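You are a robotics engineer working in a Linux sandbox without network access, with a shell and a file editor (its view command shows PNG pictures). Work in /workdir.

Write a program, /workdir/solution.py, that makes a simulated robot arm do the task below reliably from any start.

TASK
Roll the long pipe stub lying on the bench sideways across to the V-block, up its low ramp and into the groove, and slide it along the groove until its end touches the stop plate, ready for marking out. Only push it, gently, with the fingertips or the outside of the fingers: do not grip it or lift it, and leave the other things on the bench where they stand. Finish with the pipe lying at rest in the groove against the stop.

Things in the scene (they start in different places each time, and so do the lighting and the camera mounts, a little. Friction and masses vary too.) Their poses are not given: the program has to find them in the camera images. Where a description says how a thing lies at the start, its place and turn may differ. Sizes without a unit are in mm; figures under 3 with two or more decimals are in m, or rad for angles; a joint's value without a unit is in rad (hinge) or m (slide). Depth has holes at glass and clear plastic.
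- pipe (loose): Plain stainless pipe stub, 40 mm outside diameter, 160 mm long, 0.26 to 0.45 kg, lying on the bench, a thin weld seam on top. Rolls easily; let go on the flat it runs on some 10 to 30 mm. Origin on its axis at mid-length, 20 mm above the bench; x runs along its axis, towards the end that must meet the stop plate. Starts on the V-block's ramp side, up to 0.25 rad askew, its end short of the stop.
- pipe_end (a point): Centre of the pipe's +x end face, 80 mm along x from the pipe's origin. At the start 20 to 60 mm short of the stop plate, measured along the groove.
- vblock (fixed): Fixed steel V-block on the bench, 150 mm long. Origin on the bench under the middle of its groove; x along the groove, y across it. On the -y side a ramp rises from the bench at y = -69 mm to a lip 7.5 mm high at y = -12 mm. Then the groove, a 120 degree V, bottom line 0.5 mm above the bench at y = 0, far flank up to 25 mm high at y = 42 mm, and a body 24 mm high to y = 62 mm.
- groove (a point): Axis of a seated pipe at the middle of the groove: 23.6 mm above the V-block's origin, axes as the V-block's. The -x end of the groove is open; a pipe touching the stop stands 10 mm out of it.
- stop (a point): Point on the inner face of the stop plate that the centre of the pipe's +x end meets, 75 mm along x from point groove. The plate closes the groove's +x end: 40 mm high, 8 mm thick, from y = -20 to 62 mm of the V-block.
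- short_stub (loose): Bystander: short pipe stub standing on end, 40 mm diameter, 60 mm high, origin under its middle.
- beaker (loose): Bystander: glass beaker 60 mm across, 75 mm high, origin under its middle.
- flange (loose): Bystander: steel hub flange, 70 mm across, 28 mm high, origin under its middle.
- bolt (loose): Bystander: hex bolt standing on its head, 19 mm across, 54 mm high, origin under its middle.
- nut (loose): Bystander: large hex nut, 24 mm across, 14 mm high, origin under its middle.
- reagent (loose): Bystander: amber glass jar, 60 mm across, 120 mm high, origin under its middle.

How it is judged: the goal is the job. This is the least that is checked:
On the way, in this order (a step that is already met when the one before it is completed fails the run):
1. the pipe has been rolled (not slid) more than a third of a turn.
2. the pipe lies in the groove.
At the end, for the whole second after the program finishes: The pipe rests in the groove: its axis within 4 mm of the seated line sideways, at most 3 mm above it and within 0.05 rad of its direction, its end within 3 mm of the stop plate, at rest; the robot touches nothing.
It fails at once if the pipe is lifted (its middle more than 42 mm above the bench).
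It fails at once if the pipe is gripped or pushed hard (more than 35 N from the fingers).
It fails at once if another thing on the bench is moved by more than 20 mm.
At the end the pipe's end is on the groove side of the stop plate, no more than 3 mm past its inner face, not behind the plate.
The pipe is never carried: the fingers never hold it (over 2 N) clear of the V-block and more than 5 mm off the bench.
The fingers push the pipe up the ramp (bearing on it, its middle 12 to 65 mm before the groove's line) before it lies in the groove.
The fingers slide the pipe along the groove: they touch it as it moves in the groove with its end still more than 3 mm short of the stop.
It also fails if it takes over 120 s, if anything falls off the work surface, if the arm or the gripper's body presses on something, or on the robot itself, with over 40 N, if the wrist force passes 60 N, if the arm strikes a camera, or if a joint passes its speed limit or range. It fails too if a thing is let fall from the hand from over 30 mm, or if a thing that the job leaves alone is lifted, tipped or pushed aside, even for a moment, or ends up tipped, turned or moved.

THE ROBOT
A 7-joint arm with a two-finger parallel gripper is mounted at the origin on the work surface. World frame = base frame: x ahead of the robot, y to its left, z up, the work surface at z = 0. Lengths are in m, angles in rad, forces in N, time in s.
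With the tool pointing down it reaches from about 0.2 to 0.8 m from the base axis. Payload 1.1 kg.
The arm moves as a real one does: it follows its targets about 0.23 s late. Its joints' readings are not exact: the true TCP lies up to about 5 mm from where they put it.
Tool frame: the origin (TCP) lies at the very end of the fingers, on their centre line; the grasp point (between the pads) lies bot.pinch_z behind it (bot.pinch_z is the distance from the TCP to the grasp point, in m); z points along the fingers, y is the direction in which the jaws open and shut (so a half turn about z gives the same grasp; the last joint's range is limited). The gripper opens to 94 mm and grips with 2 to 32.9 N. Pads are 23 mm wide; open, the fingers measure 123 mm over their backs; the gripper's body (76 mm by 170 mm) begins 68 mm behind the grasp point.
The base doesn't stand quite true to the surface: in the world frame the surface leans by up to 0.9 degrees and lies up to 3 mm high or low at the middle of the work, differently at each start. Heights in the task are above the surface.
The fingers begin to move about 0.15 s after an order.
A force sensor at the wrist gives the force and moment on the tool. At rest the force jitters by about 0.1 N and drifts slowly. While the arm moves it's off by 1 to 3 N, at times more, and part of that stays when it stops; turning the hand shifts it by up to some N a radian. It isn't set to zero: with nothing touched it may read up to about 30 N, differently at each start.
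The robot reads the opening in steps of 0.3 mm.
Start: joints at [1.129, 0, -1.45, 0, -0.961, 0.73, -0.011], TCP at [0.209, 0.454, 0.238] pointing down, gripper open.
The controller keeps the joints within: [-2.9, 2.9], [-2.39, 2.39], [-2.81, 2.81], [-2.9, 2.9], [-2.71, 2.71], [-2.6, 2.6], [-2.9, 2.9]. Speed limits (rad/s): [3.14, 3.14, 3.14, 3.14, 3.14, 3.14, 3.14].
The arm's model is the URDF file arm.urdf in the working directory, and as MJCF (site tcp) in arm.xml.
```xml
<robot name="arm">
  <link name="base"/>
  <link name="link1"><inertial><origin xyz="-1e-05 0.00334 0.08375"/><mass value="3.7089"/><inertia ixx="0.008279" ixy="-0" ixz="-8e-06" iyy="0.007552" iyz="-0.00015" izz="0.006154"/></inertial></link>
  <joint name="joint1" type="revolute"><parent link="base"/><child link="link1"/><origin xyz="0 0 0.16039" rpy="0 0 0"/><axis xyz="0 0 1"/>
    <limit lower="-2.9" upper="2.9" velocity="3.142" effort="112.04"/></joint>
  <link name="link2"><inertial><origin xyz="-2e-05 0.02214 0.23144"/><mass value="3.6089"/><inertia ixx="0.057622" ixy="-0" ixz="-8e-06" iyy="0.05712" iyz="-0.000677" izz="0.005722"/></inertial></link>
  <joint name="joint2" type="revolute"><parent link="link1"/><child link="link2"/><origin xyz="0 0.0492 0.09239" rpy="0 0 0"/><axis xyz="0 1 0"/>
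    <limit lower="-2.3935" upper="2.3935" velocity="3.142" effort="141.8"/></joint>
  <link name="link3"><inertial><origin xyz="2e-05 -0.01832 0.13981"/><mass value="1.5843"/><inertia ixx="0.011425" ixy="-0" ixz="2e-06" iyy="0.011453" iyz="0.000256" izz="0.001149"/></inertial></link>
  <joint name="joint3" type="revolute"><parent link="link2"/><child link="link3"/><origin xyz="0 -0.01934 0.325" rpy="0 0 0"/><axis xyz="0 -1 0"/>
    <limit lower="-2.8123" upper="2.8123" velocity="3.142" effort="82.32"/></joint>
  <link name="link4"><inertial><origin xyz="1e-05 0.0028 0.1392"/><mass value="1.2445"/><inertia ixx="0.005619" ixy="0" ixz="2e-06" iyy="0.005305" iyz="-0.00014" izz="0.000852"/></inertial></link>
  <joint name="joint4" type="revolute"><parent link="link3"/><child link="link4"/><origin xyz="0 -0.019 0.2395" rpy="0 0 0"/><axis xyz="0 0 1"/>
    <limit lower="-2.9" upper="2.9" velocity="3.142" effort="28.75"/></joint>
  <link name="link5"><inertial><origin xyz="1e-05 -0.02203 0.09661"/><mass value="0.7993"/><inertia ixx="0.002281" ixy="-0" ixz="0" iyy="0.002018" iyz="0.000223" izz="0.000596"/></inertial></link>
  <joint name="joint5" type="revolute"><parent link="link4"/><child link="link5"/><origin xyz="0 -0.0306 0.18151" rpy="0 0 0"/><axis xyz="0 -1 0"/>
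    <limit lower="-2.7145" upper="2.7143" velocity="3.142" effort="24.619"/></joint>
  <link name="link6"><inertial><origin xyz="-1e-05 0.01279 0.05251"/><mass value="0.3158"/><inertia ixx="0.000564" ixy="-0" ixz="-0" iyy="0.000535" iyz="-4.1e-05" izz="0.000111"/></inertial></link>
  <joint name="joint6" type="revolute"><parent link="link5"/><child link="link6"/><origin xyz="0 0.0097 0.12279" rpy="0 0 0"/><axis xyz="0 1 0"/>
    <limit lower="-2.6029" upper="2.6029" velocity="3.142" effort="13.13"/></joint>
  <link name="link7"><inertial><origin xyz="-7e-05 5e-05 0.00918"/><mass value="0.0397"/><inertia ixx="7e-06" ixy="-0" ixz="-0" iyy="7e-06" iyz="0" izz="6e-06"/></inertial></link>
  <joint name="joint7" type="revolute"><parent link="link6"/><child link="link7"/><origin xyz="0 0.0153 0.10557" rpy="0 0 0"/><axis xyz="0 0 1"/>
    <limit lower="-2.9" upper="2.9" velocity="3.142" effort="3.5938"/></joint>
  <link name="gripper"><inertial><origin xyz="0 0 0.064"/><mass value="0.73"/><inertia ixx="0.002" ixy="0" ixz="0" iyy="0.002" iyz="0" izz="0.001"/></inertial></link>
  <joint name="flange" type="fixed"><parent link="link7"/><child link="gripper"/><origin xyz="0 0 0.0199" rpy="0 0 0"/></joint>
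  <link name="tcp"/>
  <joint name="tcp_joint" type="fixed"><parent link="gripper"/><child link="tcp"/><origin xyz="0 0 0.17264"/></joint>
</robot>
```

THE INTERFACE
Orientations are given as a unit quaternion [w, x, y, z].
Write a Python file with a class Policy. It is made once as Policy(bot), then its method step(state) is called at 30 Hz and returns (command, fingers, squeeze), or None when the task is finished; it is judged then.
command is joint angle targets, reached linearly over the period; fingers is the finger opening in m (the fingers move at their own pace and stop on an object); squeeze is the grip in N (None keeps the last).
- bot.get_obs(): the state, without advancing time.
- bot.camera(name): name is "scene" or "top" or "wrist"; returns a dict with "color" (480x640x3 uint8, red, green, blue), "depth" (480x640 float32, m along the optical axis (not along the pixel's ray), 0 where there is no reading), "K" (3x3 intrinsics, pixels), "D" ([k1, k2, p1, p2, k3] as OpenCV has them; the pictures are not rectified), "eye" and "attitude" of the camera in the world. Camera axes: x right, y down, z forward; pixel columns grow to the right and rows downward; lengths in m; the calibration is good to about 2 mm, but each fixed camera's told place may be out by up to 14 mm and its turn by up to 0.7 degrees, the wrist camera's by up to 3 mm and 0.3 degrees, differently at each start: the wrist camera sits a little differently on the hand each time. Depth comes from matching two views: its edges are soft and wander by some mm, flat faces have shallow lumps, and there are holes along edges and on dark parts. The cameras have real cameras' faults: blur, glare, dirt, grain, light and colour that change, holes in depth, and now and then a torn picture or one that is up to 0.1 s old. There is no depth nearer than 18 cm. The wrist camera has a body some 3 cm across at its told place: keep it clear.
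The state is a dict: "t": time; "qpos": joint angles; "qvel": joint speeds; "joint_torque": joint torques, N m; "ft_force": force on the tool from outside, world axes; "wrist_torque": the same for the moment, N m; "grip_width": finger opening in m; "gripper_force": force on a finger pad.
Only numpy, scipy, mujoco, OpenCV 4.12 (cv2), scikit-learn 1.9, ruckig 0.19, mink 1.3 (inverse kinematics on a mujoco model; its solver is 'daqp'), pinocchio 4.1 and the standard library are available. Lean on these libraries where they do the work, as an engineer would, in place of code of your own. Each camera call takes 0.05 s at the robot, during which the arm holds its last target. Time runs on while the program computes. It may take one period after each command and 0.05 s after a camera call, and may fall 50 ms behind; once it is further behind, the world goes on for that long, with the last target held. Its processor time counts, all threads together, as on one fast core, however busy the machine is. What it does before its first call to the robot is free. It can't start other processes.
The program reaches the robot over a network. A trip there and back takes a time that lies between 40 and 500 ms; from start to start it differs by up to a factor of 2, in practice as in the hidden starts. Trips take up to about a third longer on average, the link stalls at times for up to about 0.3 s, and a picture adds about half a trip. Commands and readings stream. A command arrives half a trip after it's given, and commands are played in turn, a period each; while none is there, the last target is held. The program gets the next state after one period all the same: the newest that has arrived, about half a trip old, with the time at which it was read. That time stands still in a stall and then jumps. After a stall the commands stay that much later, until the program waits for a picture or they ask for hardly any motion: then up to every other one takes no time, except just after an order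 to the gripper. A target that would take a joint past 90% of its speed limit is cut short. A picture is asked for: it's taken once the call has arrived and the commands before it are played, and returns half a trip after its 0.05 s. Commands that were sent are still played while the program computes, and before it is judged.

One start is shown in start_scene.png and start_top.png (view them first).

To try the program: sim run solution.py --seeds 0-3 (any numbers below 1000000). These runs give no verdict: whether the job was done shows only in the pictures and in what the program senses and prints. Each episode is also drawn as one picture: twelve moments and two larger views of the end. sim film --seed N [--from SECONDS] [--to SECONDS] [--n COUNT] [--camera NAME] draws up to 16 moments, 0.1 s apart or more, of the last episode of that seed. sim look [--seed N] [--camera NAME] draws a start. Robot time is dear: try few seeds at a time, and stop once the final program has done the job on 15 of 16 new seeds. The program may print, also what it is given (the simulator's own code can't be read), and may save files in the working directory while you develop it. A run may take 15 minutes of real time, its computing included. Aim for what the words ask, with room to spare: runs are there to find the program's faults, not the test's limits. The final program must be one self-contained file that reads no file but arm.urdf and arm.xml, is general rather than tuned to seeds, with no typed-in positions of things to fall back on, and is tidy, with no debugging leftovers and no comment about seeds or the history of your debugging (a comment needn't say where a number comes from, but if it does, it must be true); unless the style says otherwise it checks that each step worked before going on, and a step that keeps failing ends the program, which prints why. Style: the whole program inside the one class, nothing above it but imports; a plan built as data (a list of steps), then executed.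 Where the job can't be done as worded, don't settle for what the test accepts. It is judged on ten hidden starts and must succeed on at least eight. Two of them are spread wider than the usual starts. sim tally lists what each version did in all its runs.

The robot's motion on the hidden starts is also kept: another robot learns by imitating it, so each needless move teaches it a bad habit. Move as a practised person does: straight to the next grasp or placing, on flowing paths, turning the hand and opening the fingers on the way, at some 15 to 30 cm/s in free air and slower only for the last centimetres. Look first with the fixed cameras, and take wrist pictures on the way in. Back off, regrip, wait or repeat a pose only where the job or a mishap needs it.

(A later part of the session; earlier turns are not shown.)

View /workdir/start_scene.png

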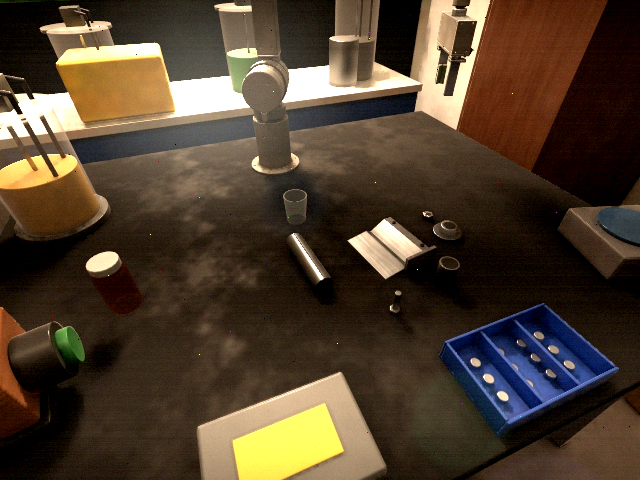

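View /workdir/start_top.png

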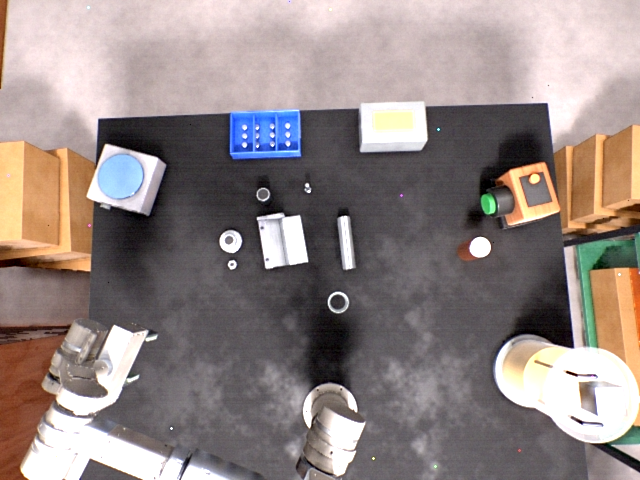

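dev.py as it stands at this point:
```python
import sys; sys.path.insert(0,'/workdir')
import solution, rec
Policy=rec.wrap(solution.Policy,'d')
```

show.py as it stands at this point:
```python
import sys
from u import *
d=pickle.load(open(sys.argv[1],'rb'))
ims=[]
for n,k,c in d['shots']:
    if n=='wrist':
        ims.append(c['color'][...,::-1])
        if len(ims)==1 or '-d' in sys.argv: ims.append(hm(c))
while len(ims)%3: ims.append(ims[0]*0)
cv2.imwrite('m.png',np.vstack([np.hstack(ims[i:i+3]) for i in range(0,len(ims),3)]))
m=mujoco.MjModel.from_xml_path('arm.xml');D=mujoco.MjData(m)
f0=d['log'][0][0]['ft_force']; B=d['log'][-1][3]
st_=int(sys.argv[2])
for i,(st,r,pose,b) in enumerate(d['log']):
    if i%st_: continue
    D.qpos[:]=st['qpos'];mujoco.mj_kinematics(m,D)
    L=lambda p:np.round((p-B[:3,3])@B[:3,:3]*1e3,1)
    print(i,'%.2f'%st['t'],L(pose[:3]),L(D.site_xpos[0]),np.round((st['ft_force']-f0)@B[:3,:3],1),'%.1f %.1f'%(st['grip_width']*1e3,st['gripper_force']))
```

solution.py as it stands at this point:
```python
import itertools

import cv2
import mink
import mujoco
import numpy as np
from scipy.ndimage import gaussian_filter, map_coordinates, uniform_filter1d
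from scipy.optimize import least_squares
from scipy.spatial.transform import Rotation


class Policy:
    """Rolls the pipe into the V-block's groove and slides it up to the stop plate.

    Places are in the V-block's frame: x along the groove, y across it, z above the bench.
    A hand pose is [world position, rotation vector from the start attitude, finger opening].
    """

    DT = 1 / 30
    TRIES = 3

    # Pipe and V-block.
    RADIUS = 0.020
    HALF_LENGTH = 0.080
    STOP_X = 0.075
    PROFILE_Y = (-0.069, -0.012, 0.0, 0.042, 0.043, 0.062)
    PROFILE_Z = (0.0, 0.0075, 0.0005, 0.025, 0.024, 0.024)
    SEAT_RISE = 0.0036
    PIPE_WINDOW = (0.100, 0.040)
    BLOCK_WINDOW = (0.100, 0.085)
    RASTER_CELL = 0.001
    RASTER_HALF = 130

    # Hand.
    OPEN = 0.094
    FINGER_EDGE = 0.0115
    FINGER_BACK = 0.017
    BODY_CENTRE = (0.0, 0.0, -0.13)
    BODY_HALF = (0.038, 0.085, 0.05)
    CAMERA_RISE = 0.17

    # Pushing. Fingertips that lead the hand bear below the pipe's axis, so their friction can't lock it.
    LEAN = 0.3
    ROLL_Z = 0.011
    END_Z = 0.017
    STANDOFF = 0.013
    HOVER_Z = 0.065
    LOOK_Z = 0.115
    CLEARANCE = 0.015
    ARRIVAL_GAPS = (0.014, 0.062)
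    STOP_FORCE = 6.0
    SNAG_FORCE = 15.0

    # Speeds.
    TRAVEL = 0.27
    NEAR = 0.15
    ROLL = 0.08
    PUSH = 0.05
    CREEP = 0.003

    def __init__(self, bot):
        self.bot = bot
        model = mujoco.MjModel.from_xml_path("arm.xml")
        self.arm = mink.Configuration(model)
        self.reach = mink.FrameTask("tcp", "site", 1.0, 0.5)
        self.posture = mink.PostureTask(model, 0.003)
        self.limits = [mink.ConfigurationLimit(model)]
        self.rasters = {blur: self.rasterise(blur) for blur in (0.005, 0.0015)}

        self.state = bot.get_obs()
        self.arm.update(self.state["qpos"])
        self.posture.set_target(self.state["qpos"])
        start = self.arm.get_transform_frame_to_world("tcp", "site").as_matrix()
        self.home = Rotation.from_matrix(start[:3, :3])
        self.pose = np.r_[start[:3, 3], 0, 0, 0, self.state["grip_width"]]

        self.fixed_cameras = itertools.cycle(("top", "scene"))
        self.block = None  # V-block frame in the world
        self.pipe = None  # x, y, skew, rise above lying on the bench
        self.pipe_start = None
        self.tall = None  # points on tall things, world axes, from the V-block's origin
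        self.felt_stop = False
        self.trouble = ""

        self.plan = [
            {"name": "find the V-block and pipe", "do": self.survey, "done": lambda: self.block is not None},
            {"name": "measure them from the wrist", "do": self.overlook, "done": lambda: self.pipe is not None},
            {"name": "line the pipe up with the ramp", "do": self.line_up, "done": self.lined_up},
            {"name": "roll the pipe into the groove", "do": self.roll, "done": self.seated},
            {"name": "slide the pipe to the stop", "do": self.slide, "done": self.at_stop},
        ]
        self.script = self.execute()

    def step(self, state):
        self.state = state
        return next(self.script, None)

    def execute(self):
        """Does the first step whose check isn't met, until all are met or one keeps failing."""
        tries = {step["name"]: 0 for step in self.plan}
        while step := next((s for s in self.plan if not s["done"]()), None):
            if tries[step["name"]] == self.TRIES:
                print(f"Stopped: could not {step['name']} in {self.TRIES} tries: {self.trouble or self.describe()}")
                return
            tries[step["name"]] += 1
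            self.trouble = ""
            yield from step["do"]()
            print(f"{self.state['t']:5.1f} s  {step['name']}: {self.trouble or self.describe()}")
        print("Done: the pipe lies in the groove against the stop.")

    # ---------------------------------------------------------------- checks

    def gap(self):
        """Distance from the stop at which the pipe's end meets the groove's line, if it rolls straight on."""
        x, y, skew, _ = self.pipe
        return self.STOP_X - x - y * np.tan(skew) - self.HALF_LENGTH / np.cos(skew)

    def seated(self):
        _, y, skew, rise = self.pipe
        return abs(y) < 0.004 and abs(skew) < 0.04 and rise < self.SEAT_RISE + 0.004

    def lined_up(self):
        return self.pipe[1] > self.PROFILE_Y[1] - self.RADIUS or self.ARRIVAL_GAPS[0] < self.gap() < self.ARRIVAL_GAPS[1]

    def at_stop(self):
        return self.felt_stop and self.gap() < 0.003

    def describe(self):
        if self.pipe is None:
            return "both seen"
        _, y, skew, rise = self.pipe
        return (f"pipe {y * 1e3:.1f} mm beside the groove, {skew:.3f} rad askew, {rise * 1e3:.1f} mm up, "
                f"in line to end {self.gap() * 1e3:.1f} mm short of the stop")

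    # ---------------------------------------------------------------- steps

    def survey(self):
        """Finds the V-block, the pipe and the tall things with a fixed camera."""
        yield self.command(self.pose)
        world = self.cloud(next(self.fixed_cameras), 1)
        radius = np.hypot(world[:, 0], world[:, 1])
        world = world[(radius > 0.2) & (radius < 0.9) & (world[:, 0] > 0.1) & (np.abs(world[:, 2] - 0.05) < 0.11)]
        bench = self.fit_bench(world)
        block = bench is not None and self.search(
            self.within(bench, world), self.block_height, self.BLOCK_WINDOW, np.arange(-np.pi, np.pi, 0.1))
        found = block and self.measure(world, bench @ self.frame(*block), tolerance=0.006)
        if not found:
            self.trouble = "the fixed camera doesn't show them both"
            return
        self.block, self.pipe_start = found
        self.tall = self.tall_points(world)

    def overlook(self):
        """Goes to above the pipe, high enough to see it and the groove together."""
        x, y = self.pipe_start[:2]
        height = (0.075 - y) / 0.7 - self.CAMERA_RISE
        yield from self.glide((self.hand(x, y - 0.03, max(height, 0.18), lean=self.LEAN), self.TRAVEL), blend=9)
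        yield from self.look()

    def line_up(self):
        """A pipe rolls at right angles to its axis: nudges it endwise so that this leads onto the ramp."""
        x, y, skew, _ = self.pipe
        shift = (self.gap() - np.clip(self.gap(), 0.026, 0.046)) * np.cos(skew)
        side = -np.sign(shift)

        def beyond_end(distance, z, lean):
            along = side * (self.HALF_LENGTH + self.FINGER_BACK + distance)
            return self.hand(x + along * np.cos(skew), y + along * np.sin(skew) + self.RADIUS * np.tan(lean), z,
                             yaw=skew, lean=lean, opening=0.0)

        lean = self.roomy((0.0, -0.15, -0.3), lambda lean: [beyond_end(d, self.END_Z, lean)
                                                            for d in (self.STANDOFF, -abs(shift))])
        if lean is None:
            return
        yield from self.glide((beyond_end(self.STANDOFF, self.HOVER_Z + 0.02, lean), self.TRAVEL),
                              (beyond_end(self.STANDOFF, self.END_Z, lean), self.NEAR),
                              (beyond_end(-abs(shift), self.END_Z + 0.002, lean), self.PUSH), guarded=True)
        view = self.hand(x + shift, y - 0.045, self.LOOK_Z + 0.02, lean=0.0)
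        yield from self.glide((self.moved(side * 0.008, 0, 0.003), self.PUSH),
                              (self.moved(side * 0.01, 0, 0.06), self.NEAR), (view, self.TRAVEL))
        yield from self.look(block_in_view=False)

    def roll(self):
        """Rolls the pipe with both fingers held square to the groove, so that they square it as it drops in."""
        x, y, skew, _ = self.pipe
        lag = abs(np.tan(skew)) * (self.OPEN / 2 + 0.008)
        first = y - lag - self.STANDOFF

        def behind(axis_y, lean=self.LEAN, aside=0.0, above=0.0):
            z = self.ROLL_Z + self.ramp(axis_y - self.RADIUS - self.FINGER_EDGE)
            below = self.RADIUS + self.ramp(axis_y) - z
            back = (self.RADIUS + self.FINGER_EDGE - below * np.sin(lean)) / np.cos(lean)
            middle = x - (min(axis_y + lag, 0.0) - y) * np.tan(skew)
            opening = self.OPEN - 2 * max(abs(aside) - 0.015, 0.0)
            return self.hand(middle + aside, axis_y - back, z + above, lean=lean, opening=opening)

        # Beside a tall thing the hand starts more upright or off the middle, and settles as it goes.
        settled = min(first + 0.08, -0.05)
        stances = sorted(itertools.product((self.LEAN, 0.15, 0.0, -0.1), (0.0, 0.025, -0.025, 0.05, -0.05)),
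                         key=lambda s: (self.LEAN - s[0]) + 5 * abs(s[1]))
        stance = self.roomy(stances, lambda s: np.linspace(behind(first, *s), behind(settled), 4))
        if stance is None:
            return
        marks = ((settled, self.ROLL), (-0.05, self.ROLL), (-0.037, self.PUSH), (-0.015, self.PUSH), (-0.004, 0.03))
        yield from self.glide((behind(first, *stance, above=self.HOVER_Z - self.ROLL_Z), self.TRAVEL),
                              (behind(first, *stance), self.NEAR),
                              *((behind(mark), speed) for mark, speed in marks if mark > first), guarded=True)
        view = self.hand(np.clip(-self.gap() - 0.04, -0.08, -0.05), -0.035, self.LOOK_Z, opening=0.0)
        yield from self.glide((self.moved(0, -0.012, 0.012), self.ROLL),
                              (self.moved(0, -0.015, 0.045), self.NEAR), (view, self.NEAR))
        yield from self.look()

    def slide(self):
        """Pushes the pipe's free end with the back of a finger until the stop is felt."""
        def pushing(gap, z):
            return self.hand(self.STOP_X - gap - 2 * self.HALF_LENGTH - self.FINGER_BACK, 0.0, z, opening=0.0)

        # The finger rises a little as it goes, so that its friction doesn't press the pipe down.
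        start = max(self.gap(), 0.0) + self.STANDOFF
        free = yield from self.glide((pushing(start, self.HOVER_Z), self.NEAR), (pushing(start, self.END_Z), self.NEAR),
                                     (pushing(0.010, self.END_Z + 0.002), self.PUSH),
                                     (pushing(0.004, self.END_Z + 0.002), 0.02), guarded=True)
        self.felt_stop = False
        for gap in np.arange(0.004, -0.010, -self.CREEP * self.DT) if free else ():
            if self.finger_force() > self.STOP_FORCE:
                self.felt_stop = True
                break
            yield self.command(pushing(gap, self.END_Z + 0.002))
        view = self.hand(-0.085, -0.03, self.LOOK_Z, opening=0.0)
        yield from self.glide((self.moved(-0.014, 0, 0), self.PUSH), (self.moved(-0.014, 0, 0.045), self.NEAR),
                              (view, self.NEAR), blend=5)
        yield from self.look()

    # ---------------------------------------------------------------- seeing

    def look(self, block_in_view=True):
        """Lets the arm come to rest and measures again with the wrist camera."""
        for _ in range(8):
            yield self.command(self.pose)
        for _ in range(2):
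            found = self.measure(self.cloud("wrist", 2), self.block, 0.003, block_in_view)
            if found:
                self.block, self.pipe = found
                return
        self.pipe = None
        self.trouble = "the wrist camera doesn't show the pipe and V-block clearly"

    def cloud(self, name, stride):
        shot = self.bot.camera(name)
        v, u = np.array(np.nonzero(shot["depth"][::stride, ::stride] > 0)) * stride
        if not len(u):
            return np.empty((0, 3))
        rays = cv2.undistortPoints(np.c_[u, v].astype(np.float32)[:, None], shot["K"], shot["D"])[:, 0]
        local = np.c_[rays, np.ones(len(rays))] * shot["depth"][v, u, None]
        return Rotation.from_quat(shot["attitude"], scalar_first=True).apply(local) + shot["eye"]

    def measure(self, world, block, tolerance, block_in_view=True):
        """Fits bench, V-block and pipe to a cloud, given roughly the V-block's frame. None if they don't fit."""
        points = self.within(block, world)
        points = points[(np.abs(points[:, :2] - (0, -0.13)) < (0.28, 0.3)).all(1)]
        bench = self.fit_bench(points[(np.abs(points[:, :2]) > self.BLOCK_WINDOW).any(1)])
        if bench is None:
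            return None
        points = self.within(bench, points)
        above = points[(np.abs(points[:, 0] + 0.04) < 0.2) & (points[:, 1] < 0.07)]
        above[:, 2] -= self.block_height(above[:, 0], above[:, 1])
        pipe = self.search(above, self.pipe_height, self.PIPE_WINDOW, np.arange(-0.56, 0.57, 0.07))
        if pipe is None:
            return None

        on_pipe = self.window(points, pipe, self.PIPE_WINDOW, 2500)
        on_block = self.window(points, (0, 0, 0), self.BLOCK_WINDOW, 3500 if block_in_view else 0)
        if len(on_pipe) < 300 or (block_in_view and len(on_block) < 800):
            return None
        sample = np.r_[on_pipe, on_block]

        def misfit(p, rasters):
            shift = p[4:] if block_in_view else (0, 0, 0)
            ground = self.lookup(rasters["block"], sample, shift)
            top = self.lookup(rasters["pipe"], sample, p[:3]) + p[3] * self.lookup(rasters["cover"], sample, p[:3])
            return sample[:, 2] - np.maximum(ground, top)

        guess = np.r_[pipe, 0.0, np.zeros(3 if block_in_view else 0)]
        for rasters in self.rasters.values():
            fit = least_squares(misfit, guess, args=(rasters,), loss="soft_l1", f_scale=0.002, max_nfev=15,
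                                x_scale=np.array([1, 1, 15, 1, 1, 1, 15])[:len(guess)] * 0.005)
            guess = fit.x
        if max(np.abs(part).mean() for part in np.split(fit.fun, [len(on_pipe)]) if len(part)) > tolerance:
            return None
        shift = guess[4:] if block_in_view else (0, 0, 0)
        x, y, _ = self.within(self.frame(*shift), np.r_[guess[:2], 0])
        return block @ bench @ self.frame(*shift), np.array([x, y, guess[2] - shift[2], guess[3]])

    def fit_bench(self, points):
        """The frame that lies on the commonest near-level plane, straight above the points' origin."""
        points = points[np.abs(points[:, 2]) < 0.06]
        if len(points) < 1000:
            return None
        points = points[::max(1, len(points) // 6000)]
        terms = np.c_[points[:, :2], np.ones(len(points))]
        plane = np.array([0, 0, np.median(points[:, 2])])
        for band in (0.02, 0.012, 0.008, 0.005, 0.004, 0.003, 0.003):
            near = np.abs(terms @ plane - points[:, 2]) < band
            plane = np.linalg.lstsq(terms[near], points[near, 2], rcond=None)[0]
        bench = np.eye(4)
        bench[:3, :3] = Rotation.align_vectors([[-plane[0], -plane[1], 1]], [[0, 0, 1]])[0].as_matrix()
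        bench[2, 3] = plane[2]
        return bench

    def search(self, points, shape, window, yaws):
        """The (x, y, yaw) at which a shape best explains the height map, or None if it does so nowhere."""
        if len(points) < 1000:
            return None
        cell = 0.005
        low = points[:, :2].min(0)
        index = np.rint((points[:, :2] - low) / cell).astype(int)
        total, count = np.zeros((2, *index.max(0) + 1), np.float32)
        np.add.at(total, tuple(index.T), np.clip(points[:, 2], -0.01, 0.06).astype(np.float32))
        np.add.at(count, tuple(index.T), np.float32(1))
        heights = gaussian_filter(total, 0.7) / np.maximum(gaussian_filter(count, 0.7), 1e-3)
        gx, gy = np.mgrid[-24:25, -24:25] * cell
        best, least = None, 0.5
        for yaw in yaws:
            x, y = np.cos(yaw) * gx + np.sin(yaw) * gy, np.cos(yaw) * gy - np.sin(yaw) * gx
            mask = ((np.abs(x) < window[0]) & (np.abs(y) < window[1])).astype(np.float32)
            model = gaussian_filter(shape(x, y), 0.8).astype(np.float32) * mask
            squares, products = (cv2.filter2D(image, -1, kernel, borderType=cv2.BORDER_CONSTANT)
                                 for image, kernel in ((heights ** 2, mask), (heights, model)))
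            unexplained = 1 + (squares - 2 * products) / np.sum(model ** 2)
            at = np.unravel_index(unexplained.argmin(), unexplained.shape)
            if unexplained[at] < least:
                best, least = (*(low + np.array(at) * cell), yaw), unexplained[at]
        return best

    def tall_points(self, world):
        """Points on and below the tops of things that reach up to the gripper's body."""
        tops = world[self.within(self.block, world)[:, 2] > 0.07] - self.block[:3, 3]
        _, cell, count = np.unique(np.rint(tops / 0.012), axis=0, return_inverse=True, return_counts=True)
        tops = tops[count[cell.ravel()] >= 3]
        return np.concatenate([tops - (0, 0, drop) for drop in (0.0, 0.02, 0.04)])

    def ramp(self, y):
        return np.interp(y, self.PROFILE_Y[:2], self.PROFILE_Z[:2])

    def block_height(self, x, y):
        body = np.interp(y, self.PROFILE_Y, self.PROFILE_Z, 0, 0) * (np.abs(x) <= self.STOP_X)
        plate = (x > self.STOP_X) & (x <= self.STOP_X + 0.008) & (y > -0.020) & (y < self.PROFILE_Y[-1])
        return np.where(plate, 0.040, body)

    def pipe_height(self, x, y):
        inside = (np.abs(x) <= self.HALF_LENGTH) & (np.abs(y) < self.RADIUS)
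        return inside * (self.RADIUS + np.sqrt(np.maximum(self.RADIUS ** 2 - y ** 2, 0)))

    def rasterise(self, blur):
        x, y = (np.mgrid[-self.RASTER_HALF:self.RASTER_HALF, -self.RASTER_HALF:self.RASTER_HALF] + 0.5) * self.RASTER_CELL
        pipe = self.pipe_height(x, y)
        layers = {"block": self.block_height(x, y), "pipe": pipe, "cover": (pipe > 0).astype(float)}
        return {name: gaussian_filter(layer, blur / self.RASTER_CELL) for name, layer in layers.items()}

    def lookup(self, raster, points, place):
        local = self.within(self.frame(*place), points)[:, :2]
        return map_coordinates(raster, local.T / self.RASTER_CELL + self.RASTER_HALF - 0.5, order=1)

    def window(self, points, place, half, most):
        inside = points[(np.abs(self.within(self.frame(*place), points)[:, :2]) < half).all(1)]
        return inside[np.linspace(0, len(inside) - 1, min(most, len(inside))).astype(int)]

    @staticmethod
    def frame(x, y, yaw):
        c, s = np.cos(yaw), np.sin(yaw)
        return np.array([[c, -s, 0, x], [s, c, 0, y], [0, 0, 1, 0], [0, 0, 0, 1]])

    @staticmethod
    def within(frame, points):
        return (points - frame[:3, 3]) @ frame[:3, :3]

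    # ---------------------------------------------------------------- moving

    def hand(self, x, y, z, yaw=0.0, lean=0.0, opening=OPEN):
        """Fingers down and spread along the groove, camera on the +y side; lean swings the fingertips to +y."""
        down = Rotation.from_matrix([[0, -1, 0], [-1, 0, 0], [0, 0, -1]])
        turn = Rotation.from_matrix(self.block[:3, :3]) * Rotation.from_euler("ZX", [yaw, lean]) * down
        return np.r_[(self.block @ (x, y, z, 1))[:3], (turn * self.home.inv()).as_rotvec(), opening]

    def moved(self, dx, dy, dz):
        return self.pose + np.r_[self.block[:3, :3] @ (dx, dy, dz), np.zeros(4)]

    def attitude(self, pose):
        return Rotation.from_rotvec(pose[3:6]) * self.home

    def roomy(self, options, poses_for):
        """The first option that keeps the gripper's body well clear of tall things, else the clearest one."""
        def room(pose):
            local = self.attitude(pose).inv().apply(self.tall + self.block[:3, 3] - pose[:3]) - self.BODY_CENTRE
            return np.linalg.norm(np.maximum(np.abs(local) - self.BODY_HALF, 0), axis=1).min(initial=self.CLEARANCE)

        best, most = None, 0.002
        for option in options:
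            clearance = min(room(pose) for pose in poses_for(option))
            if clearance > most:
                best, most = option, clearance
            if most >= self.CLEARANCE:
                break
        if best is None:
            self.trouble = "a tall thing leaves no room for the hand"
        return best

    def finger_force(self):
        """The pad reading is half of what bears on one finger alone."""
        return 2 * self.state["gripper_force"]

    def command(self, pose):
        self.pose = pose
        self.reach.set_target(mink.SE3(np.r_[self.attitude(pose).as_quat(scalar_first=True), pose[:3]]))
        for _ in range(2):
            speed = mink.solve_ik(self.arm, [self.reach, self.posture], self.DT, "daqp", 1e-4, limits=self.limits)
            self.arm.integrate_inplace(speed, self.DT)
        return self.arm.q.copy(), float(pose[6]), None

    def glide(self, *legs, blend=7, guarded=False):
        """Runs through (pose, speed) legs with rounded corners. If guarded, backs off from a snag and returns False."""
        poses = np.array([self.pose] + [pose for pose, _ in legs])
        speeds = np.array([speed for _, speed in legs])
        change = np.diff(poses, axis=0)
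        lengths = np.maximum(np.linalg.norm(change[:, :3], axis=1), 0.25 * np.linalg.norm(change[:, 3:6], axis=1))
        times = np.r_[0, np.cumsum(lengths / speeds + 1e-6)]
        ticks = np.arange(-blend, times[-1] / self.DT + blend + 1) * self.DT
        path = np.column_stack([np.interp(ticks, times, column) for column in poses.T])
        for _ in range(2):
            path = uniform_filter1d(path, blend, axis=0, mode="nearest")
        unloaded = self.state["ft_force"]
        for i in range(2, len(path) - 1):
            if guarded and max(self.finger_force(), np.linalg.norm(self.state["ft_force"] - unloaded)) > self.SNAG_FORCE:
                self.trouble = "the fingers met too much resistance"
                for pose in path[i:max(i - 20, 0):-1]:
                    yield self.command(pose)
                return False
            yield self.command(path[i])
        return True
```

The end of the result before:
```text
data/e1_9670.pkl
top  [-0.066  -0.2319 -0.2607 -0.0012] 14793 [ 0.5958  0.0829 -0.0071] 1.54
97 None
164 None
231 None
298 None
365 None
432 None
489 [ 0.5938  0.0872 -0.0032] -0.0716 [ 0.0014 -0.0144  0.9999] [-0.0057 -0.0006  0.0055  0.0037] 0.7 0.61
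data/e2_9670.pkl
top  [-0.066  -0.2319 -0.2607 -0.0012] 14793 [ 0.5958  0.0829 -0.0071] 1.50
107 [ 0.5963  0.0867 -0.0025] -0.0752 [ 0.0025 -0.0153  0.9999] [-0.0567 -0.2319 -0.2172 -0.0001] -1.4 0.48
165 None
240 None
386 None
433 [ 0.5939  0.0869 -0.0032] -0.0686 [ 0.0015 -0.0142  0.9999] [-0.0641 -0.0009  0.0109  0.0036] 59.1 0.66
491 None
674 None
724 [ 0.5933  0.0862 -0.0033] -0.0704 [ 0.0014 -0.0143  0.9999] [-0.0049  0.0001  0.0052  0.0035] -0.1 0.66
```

```bash
cd /workdir; sim run dev.py --seeds 46; sim run dev.py --seeds 49
```

```text
seed 46: ran (22.99 s, 0.58 s of it while the program computed)
  peaks (forces smoothed over 0.04 s; joint_speed as a share of its limit): {'wrist_N': 11.09, 'joint_speed': 0.33}
  printed:
      0.0 s  find the V-block and pipe: both seen
      4.5 s  measure them from the wrist: pipe -262.1 mm beside the groove, 0.136 rad askew, -0.1 mm up, in line to end 60.6 mm short of the stop
     12.5 s  roll the pipe into the groove: pipe -0.5 mm beside the groove, 0.006 rad askew, 3.6 mm up, in line to end 47.5 mm short of the stop
     20.8 s  slide the pipe to the stop: pipe -0.3 mm beside the groove, 0.007 rad askew, 3.6 mm up, in line to end 0.4 mm short of the stop
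    Done: the pipe lies in the groove against the stop.
    /workdir/data/d_20303.pkl
seed 46 drawn, picture: /workdir/pics/film_5_46.png
1 run
seed 49: ran (25.92 s, 0.56 s of it while the program computed)
  peaks (forces smoothed over 0.04 s; joint_speed as a share of its limit): {'wrist_N': 11.42, 'joint_speed': 0.32}
  printed:
      0.0 s  find the V-block and pipe: both seen
      3.9 s  measure them from the wrist: pipe -269.5 mm beside the groove, 0.252 rad askew, 0.0 mm up, in line to end 100.1 mm short of the stop
      9.3 s  line the pipe up with the ramp: pipe -257.9 mm beside the groove, 0.253 rad askew, 0.1 mm up, in line to end 48.2 mm short of the stop
     16.7 s  roll the pipe into the groove: pipe -0.5 mm beside the groove, 0.003 rad askew, 3.7 mm up, in line to end 31.3 mm short of the stop
     23.9 s  slide the pipe to the stop: pipe -0.4 mm beside the groove, 0.005 rad askew, 3.6 mm up, in line to end 0.6 mm short of the stop
    Done: the pipe lies in the groove against the stop.
    /workdir/data/d_15720.pkl
seed 49 drawn, picture: /workdir/pics/film_6_49.png
1 run
```

```bash
cd /workdir; python show.py data/d_15720.pkl 6 | tail -n +18
```

View /workdir/pics/film_6_49.png

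```text
102 4.70 [ -40.8 -304.4  313.2] [ -36.7 -304.5  322.6] [ 0.4  0.  -0.4] 94.1 0.0
108 4.89 [ -58.8 -302.9  273.4] [ -36.6 -304.7  322.6] [ 0.4 -0.1 -0.2] 94.1 0.0
114 5.09 [ -80.9 -301.1  224.2] [ -36.6 -304.6  322.6] [ 0.3 -0.1  0.2] 93.7 0.0
120 5.31 [-103.  -299.2  175. ] [ -41.8 -308.2  304.8] [0.8 0.2 0.3] 86.3 0.0
126 5.48 [-125.1 -297.4  125.8] [ -55.8 -307.6  272.4] [0.7 0.2 0. ] 71.6 0.0
132 5.69 [-141. -296.   82.] [ -79.  -304.5  223.7] [ 0.4 -0.4 -1.9] 51.4 0.0
138 5.90 [-143.7 -295.8   49.7] [-102.5 -302.   172.8] [ 1.  -0.1 -1.8] 30.8 0.0
144 6.10 [-142.3 -295.4   24.2] [-124.1 -299.8  124.4] [ 1.   0.8 -0.6] 11.9 0.0
150 6.31 [-135.  -293.5   17. ] [-138.3 -298.2   81.4] [-0.  -0.6 -0.2] 1.0 0.0
156 6.49 [-125.3 -291.    17.3] [-140.2 -298.4   53.9] [0.5 0.4 0.3] 0.3 0.0
162 6.69 [-115.6 -288.6   17.6] [-140.6 -295.8   28. ] [-0.3 -0.4 -0.1] 0.3 0.0
168 6.90 [-105.9 -286.1   17.9] [-137.4 -291.9   16. ] [ 0.   0.2 -0.7] 0.3 0.0
174 7.11 [ -96.3 -283.6   18.2] [-126.6 -290.3   15.7] [-1.1 -1.1 -1.5] 0.3 0.8
180 7.30 [ -86.7 -281.2   18.5] [-115.8 -288.4   17. ] [-1.2 -0.1 -1.1] 0.3 0.8
186 7.51 [ -81.  -279.7   18.7] [-105.3 -286.    17.7] [-0.9 -0.4 -1. ] 0.3 0.8
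192 7.69 [ -80.5 -279.6   18.7] [ -96.2 -283.9   18.1] [-1.  -0.5 -1.3] 0.3 0.8
198 7.89 [ -83.8 -279.6   20.9] [ -87.1 -281.6   18.4] [-1.  -0.1 -0.7] 0.3 0.7
204 8.10 [ -88.5 -279.6   37. ] [ -81.9 -280.2   18.6] [-1.  -0.5 -0.9] 0.3 0.7
210 8.28 [ -87.5 -280.3   65.7] [ -81.2 -280.    18.7] [-0.9 -0.6 -0.8] 0.3 0.7
216 8.49 [ -62.6 -288.6   92.6] [ -81.4 -279.8   23.2] [ 0.7 -0.1 -0.8] 0.3 0.0
222 8.69 [ -18.4 -302.9  116.8] [ -88.5 -277.7   39.5] [ 0.1  0.1 -1.4] 0.3 0.0
228 8.88 [  11.3 -312.5  132.5] [ -84.1 -279.2   65. ] [-0.5  0.6 -0.7] 4.5 0.0
234 9.11 [  15.3 -313.8  134.6] [ -54.4 -289.2   99.6] [0.  0.3 0.5] 34.3 0.0
240 9.30 [  15.3 -313.8  134.6] [ -17.9 -301.   121.7] [0.8 0.4 0.5] 71.3 0.0
246 10.03 [  15.3 -313.8  128.6] [  14.9 -313.7  134.8] [0.1 0.7 0. ] 94.1 0.0
252 10.23 [  15.3 -314.1   93.4] [  15.1 -313.8  134.6] [ 0.3 -0.   0.1] 94.1 0.0
258 10.43 [  15.3 -314.4   52.8] [  15.4 -313.5  134. ] [0.4 0.2 0.2] 94.1 0.0
264 10.63 [  15.1 -313.4   23.7] [  16.5 -312.7  120.3] [0.3 0.  0.6] 94.1 0.0
270 10.81 [  12.7 -304.2   11.4] [  16.  -313.    89.7] [ 0.2 -0.6  0.4] 94.1 0.0
276 11.04 [   8.8 -289.    10.9] [  18.5 -316.1   52.4] [ 0.1 -0.6  0.2] 94.1 0.0
282 11.22 [   4.9 -273.5   10.9] [  16.1 -313.    26.7] [-0.  -0.2 -0.6] 94.1 0.0
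288 11.43 [   0.9 -258.    10.9] [  10.8 -306.1   12.1] [ 0.3  0.4 -0.5] 94.1 0.0
294 11.63 [  -3.1 -242.5   10.9] [   7.4 -289.     9.2] [ 1.5  0.1 -0.1] 94.1 0.1
300 11.83 [  -7.1 -227.    11. ] [   5.  -272.2   10.7] [ 0.1 -0.1 -0.5] 94.1 0.0
306 12.03 [ -11.  -211.5   11. ] [   1.7 -257.3   11. ] [ 1.  -0.4  0.7] 94.1 0.3
312 12.23 [ -15. -196.   11.] [  -2.8 -241.6   11.1] [ 0.3 -0.7  0.1] 94.1 0.1
318 12.43 [ -18.9 -180.5   11. ] [  -7. -226.   11.] [ 0.5 -0.3  0.5] 94.1 0.1
324 12.63 [ -22.9 -165.    11. ] [ -11.1 -210.5   11. ] [-0.3 -0.3  0.2] 94.1 0.1
330 12.83 [ -26.8 -149.5   11. ] [ -15.2 -194.9   11. ] [ 0.9 -0.7 -0.6] 94.1 0.1
336 13.03 [ -30.8 -134.    11. ] [ -19.3 -179.9   11. ] [ 0.2  0.2 -0.3] 94.1 0.1
342 13.21 [ -34.7 -118.5   11. ] [ -23.2 -165.6   11. ] [ 0.8 -0.3  0.4] 94.1 0.1
348 13.43 [ -38.7 -103.    11. ] [ -28. -148.   11.] [-0.5 -0.2 -0.7] 94.1 0.1
354 13.63 [-42.6 -87.6  11.1] [ -31.2 -132.9   11.1] [ 0.5 -0.3 -0.3] 94.1 0.1
360 13.83 [-45.9 -74.7  11.1] [ -34.7 -117.8   11.2] [ 0.2 -0.8  0.7] 94.1 0.5
366 14.03 [-48.4 -64.7  11.4] [ -38.9 -102.    11.1] [-0.3 -1.3  0.2] 94.1 0.4
372 14.24 [-50.8 -55.1  12.4] [-43.1 -86.3  11. ] [ 0.4 -0.5  0.1] 94.1 0.4
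378 14.44 [-53.1 -45.8  13.7] [-45.7 -74.3  11.1] [ 0.8 -0.8  1. ] 94.1 0.3
384 14.63 [-54.  -38.6  14.6] [-48.  -64.5  11.7] [ 0.2 -2.1  0.4] 94.1 0.8
390 14.83 [-54.1 -33.6  15.3] [-50.8 -54.6  12.6] [ 0.5 -2.1  0.8] 94.1 0.8
396 15.03 [-54.1 -32.2  15.5] [-53.  -45.5  13.8] [ 0.4 -1.6  1. ] 94.1 0.8
402 15.21 [-54.1 -33.6  16.8] [-54.3 -38.5  14.5] [0.2 0.1 0.1] 94.1 0.0
408 15.42 [-54.1 -40.8  26.8] [-54.6 -33.6  15. ] [ 0.2 -0.2 -0.2] 94.1 0.0
414 15.63 [-54.8 -45.7  50.1] [-54.7 -32.2  15.2] [ 0.2 -0.  -0.2] 94.1 0.0
420 15.82 [-60.7 -43.6  74.8] [-53.9 -32.1  17.4] [ 0.7 -0.3 -0.6] 94.1 0.0
426 16.02 [-70.1 -38.5  96.5] [-57.2 -37.3  28. ] [ 0.6 -0.6 -0.4] 94.1 0.0
432 16.23 [-77.1 -34.7 112.3] [-55.3 -46.8  53. ] [-0.2 -0.3 -0.4] 87.0 0.0
438 16.42 [-78.3 -34.  115.1] [-60.3 -47.5  74.5] [-0.4  0.7 -0.2] 62.3 0.0
444 16.63 [-78.3 -34.  115.1] [-69.6 -42.5  97.4] [ 0.5  0.  -0. ] 23.4 0.0
450 17.46 [-79.8 -33.3 114. ] [-78.5 -34.  116. ] [ 0.3 -0.1 -0.4] 0.3 0.0
456 17.67 [-93.6 -26.5 103.8] [-78.3 -33.9 116. ] [ 0.2 -0.1 -0.2] 0.3 0.0
462 17.85 [-115.7  -15.6   87.4] [-78.1 -33.8 116. ] [ 0.4  0.1 -0.1] 0.3 0.0
468 18.07 [-136.6   -5.2   70. ] [-80.2 -30.5 112.8] [ 0.8  0.6 -0.1] 0.3 0.0
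474 18.27 [-145.6   -0.8   45.4] [-96.1 -24.5 101. ] [-0.  -0.4  0.4] 0.3 0.0
480 18.47 [-143.8   -0.6   22.2] [-117.   -14.3   86.1] [ 0.5 -0.7 -0.3] 0.3 0.0
486 18.66 [-135.5   -0.5   17.6] [-136.6   -6.1   68.5] [ 0.8  0.9 -0.4] 0.3 0.0
492 18.87 [-125.5   -0.5   18.2] [-142.6   -0.8   46.4] [0.1 0.5 0.5] 0.3 0.0
498 19.07 [-115.9   -0.4   18.7] [-142.2   -0.3   25.6] [-0.5  0.6  0.2] 0.3 0.0
504 19.26 [-109.3   -0.4   19. ] [-140.3    0.3   15.6] [-0.6 -0.1 -0.8] 0.3 0.0
510 19.46 [-106.2   -0.4   19. ] [-128.4    0.3   16.8] [-1.8  0.5 -0.6] 0.3 1.0
516 19.65 [-105.6   -0.4   19. ] [-117.4   -0.2   18.1] [-1.4 -0.3 -1.2] 0.3 0.8
522 19.87 [-105.1   -0.4   19. ] [-109.9   -0.5   18.7] [-1.4 -0.3 -0.9] 0.3 0.8
528 20.05 [-104.5   -0.4   19. ] [-106.9   -0.5   18.9] [-1.3 -0.1 -1.2] 0.3 0.8
534 20.27 [-103.9   -0.4   19. ] [-105.7   -0.5   19. ] [-1.5  0.  -1.3] 0.3 0.8
540 20.44 [-103.3   -0.4   19. ] [-105.2   -0.4   19. ] [-1.4  0.  -1.3] 0.3 0.8
546 20.67 [-102.7   -0.4   19. ] [-104.4   -0.4   19. ] [-1.5  0.  -1. ] 0.3 0.9
552 20.87 [-102.1   -0.4   19. ] [-103.9   -0.4   19. ] [-1.6  0.1 -1. ] 0.3 0.9
558 21.07 [-101.5   -0.4   19. ] [-103.3   -0.4   19. ] [-1.6 -0.1 -1.1] 0.3 0.9
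564 21.27 [-100.9   -0.4   19. ] [-102.7   -0.4   19. ] [-1.4 -0.1 -1.3] 0.3 0.9
570 21.46 [-100.3   -0.4   19. ] [-102.1   -0.4   19. ] [-1.4  0.3 -1.4] 0.3 0.9
576 21.67 [-99.7  -0.4  19. ] [-101.5   -0.4   19. ] [-1.4  0.2 -1. ] 0.3 0.9
582 21.87 [-99.1  -0.4  19. ] [-100.9   -0.4   19. ] [-1.6 -0.1 -0.8] 0.3 0.9
588 22.07 [-98.5  -0.4  19. ] [-100.6   -0.4   19. ] [-3.   0.1  0.1] 0.3 1.6
594 22.26 [-97.9  -0.3  19. ] [-100.6   -0.5   19. ] [-5.3  1.   1.8] 0.3 2.9
600 22.48 [-101.5   -0.4   19. ] [-100.6   -0.5   19. ] [-7.5  1.5  3.3] 0.3 3.8
606 22.68 [-110.2   -0.4   22.2] [-100.7   -0.5   18.9] [-9.2  2.3  4.6] 0.3 4.7
612 22.86 [-111.9   -0.5   47. ] [-100.6   -0.5   18.9] [-9.6  2.3  5.3] 0.3 5.0
618 23.07 [-106.3   -6.6   74.1] [-100.6   -0.7   19.3] [-2.4  0.4 -2.3] 0.3 1.4
624 23.27 [-93.8 -20.1  97.6] [-103.9   -1.8   29. ] [ 0.9 -0.7 -0.8] 0.3 0.0
630 23.47 [-85.1 -29.7 114. ] [-112.3   -3.7   48.9] [-0.2 -0.1 -0.4] 0.3 0.0
636 23.66 [-84.5 -30.3 115. ] [-104.9   -6.1   75.4] [ 0.3 -0.3 -0. ] 0.3 0.0
642 23.87 [-84.5 -30.3 115. ] [-92.4 -19.9  99.6] [-0.5 -0.6 -0.1] 0.3 0.0
```

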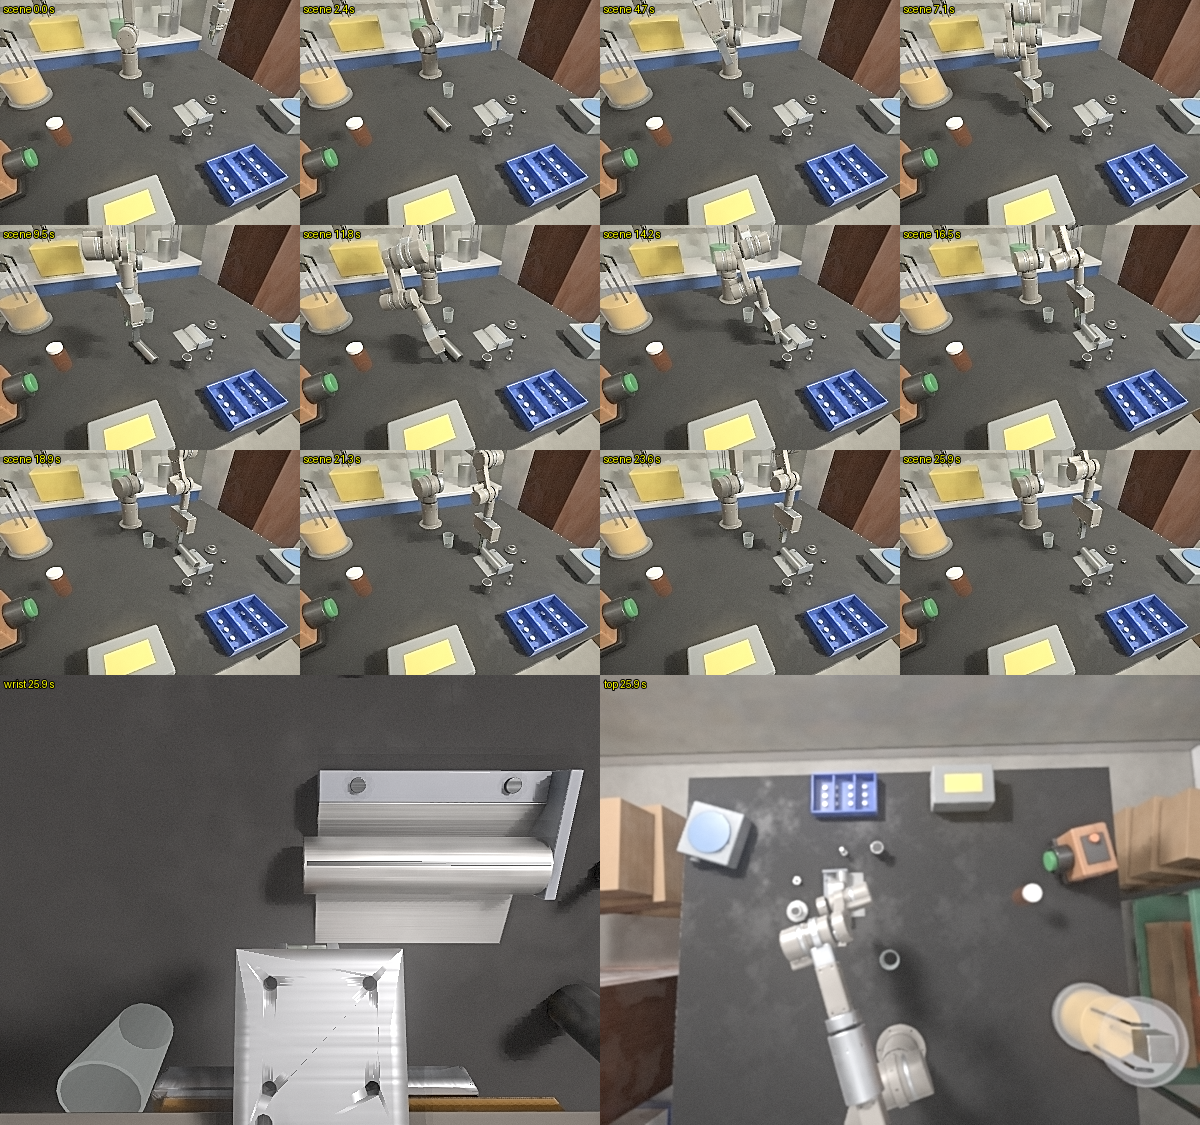

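```bash
cd /workdir; python - <<'E'
s=open('solution.py').read()
s=s.replace("""(self.moved(side * 0.008, 0, 0.003), self.PUSH),
                              (self.moved(side * 0.01, 0, 0.06), self.NEAR)""","""(self.moved(side * 0.014, 0, 0), self.EASE),
                              (self.moved(side * 0.014, 0, 0.06), self.NEAR)""")
s=s.replace("self.moved(-0.014, 0, 0), self.PUSH), (self.moved(-0.014, 0, 0.045)","self.moved(-0.016, 0, 0), self.EASE), (self.moved(-0.016, 0, 0.045)")
s=s.replace("    CREEP =","    EASE = 0.035\n    CREEP =").replace("(-0.004, 0.03))","(-0.004, self.EASE))")
open('solution.py','w').write(s)
E
sim run dev.py --seeds 38,41,13,52,23
```

```text
seed 38: ran (22.92 s, 0.78 s of it while the program computed)
  peaks (forces smoothed over 0.04 s; joint_speed as a share of its limit): {'wrist_N': 14.85, 'joint_speed': 0.31}
  printed:
      0.0 s  find the V-block and pipe: both seen
      4.8 s  measure them from the wrist: pipe -266.5 mm beside the groove, -0.001 rad askew, -0.1 mm up, in line to end 25.0 mm short of the stop
     12.9 s  roll the pipe into the groove: pipe -0.5 mm beside the groove, 0.003 rad askew, 3.7 mm up, in line to end 25.4 mm short of the stop
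     20.7 s  slide the pipe to the stop: pipe -0.3 mm beside the groove, 0.003 rad askew, 3.7 mm up, in line to end -0.2 mm short of the stop
    Done: the pipe lies in the groove against the stop.
    /workdir/data/d_56120.pkl
seed 41: ran (21.28 s, 0.68 s of it while the program computed)
  peaks (forces smoothed over 0.04 s; joint_speed as a share of its limit): {'wrist_N': 11.32, 'joint_speed': 0.3}
  printed:
      0.0 s  find the V-block and pipe: both seen
      4.1 s  measure them from the wrist: pipe -234.5 mm beside the groove, 0.048 rad askew, -0.2 mm up, in line to end 38.9 mm short of the stop
     11.4 s  roll the pipe into the groove: pipe -0.5 mm beside the groove, 0.003 rad askew, 3.4 mm up, in line to end 28.5 mm short of the stop
     19.3 s  slide the pipe to the stop: pipe -0.1 mm beside the groove, 0.002 rad askew, 3.4 mm up, in line to end -0.6 mm short of the stop
    Done: the pipe lies in the groove against the stop.
    /workdir/data/d_20691.pkl
seed 13: ran (23.79 s, 0.5 s of it while the program computed)
  peaks (forces smoothed over 0.04 s; joint_speed as a share of its limit): {'wrist_N': 10.49, 'joint_speed': 0.32}
  printed:
      0.0 s  find the V-block and pipe: both seen
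      3.4 s  measure them from the wrist: pipe -175.0 mm beside the groove, -0.255 rad askew, -0.1 mm up, in line to end 4.7 mm short of the stop
      7.9 s  line the pipe up with the ramp: pipe -171.2 mm beside the groove, -0.255 rad askew, -0.1 mm up, in line to end 21.5 mm short of the stop
     14.1 s  roll the pipe into the groove: pipe -0.5 mm beside the groove, 0.004 rad askew, 3.4 mm up, in line to end 41.4 mm short of the stop
     21.5 s  slide the pipe to the stop: pipe -0.4 mm beside the groove, 0.004 rad askew, 3.5 mm up, in line to end -0.2 mm short of the stop
    Done: the pipe lies in the groove against the stop.
    /workdir/data/d_12714.pkl
seed 52: ran (25.02 s, 0.72 s of it while the program computed)
  peaks (forces smoothed over 0.04 s; joint_speed as a share of its limit): {'wrist_N': 10.95, 'joint_speed': 0.3}
  printed:
      0.0 s  find the V-block and pipe: both seen
      3.9 s  measure them from the wrist: pipe -173.6 mm beside the groove, -0.238 rad askew, 0.0 mm up, in line to end -7.6 mm short of the stop
      8.9 s  line the pipe up with the ramp: pipe -167.4 mm beside the groove, -0.237 rad askew, 0.0 mm up, in line to end 23.4 mm short of the stop
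     14.9 s  roll the pipe into the groove: pipe -0.3 mm beside the groove, 0.004 rad askew, 3.5 mm up, in line to end 46.4 mm short of the stop
     23.1 s  slide the pipe to the stop: pipe -0.2 mm beside the groove, 0.002 rad askew, 3.5 mm up, in line to end 0.2 mm short of the stop
    Done: the pipe lies in the groove against the stop.
    /workdir/data/d_14167.pkl
seed 23: ran (25.12 s, 0.68 s of it while the program computed)
  peaks (forces smoothed over 0.04 s; joint_speed as a share of its limit): {'wrist_N': 12.47, 'joint_speed': 0.32}
  printed:
      0.0 s  find the V-block and pipe: both seen
      3.7 s  measure them from the wrist: pipe -184.8 mm beside the groove, -0.136 rad askew, -0.0 mm up, in line to end 7.6 mm short of the stop
      8.5 s  line the pipe up with the ramp: pipe -182.4 mm beside the groove, -0.138 rad askew, -0.1 mm up, in line to end 21.8 mm short of the stop
     14.9 s  roll the pipe into the groove: pipe -0.3 mm beside the groove, -0.001 rad askew, 3.4 mm up, in line to end 33.8 mm short of the stop
     22.9 s  slide the pipe to the stop: pipe -0.2 mm beside the groove, 0.005 rad askew, 3.6 mm up, in line to end -0.6 mm short of the stop
    Done: the pipe lies in the groove against the stop.
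    /workdir/data/d_61262.pkl
seed 13 drawn, picture: /workdir/pics/film_11_13.png
seed 23 drawn, picture: /workdir/pics/film_11_23.png
seed 38 drawn, picture: /workdir/pics/film_11_38.png
seed 41 drawn, picture: /workdir/pics/film_11_41.png
seed 52 drawn, picture: /workdir/pics/film_11_52.png
5 run
```

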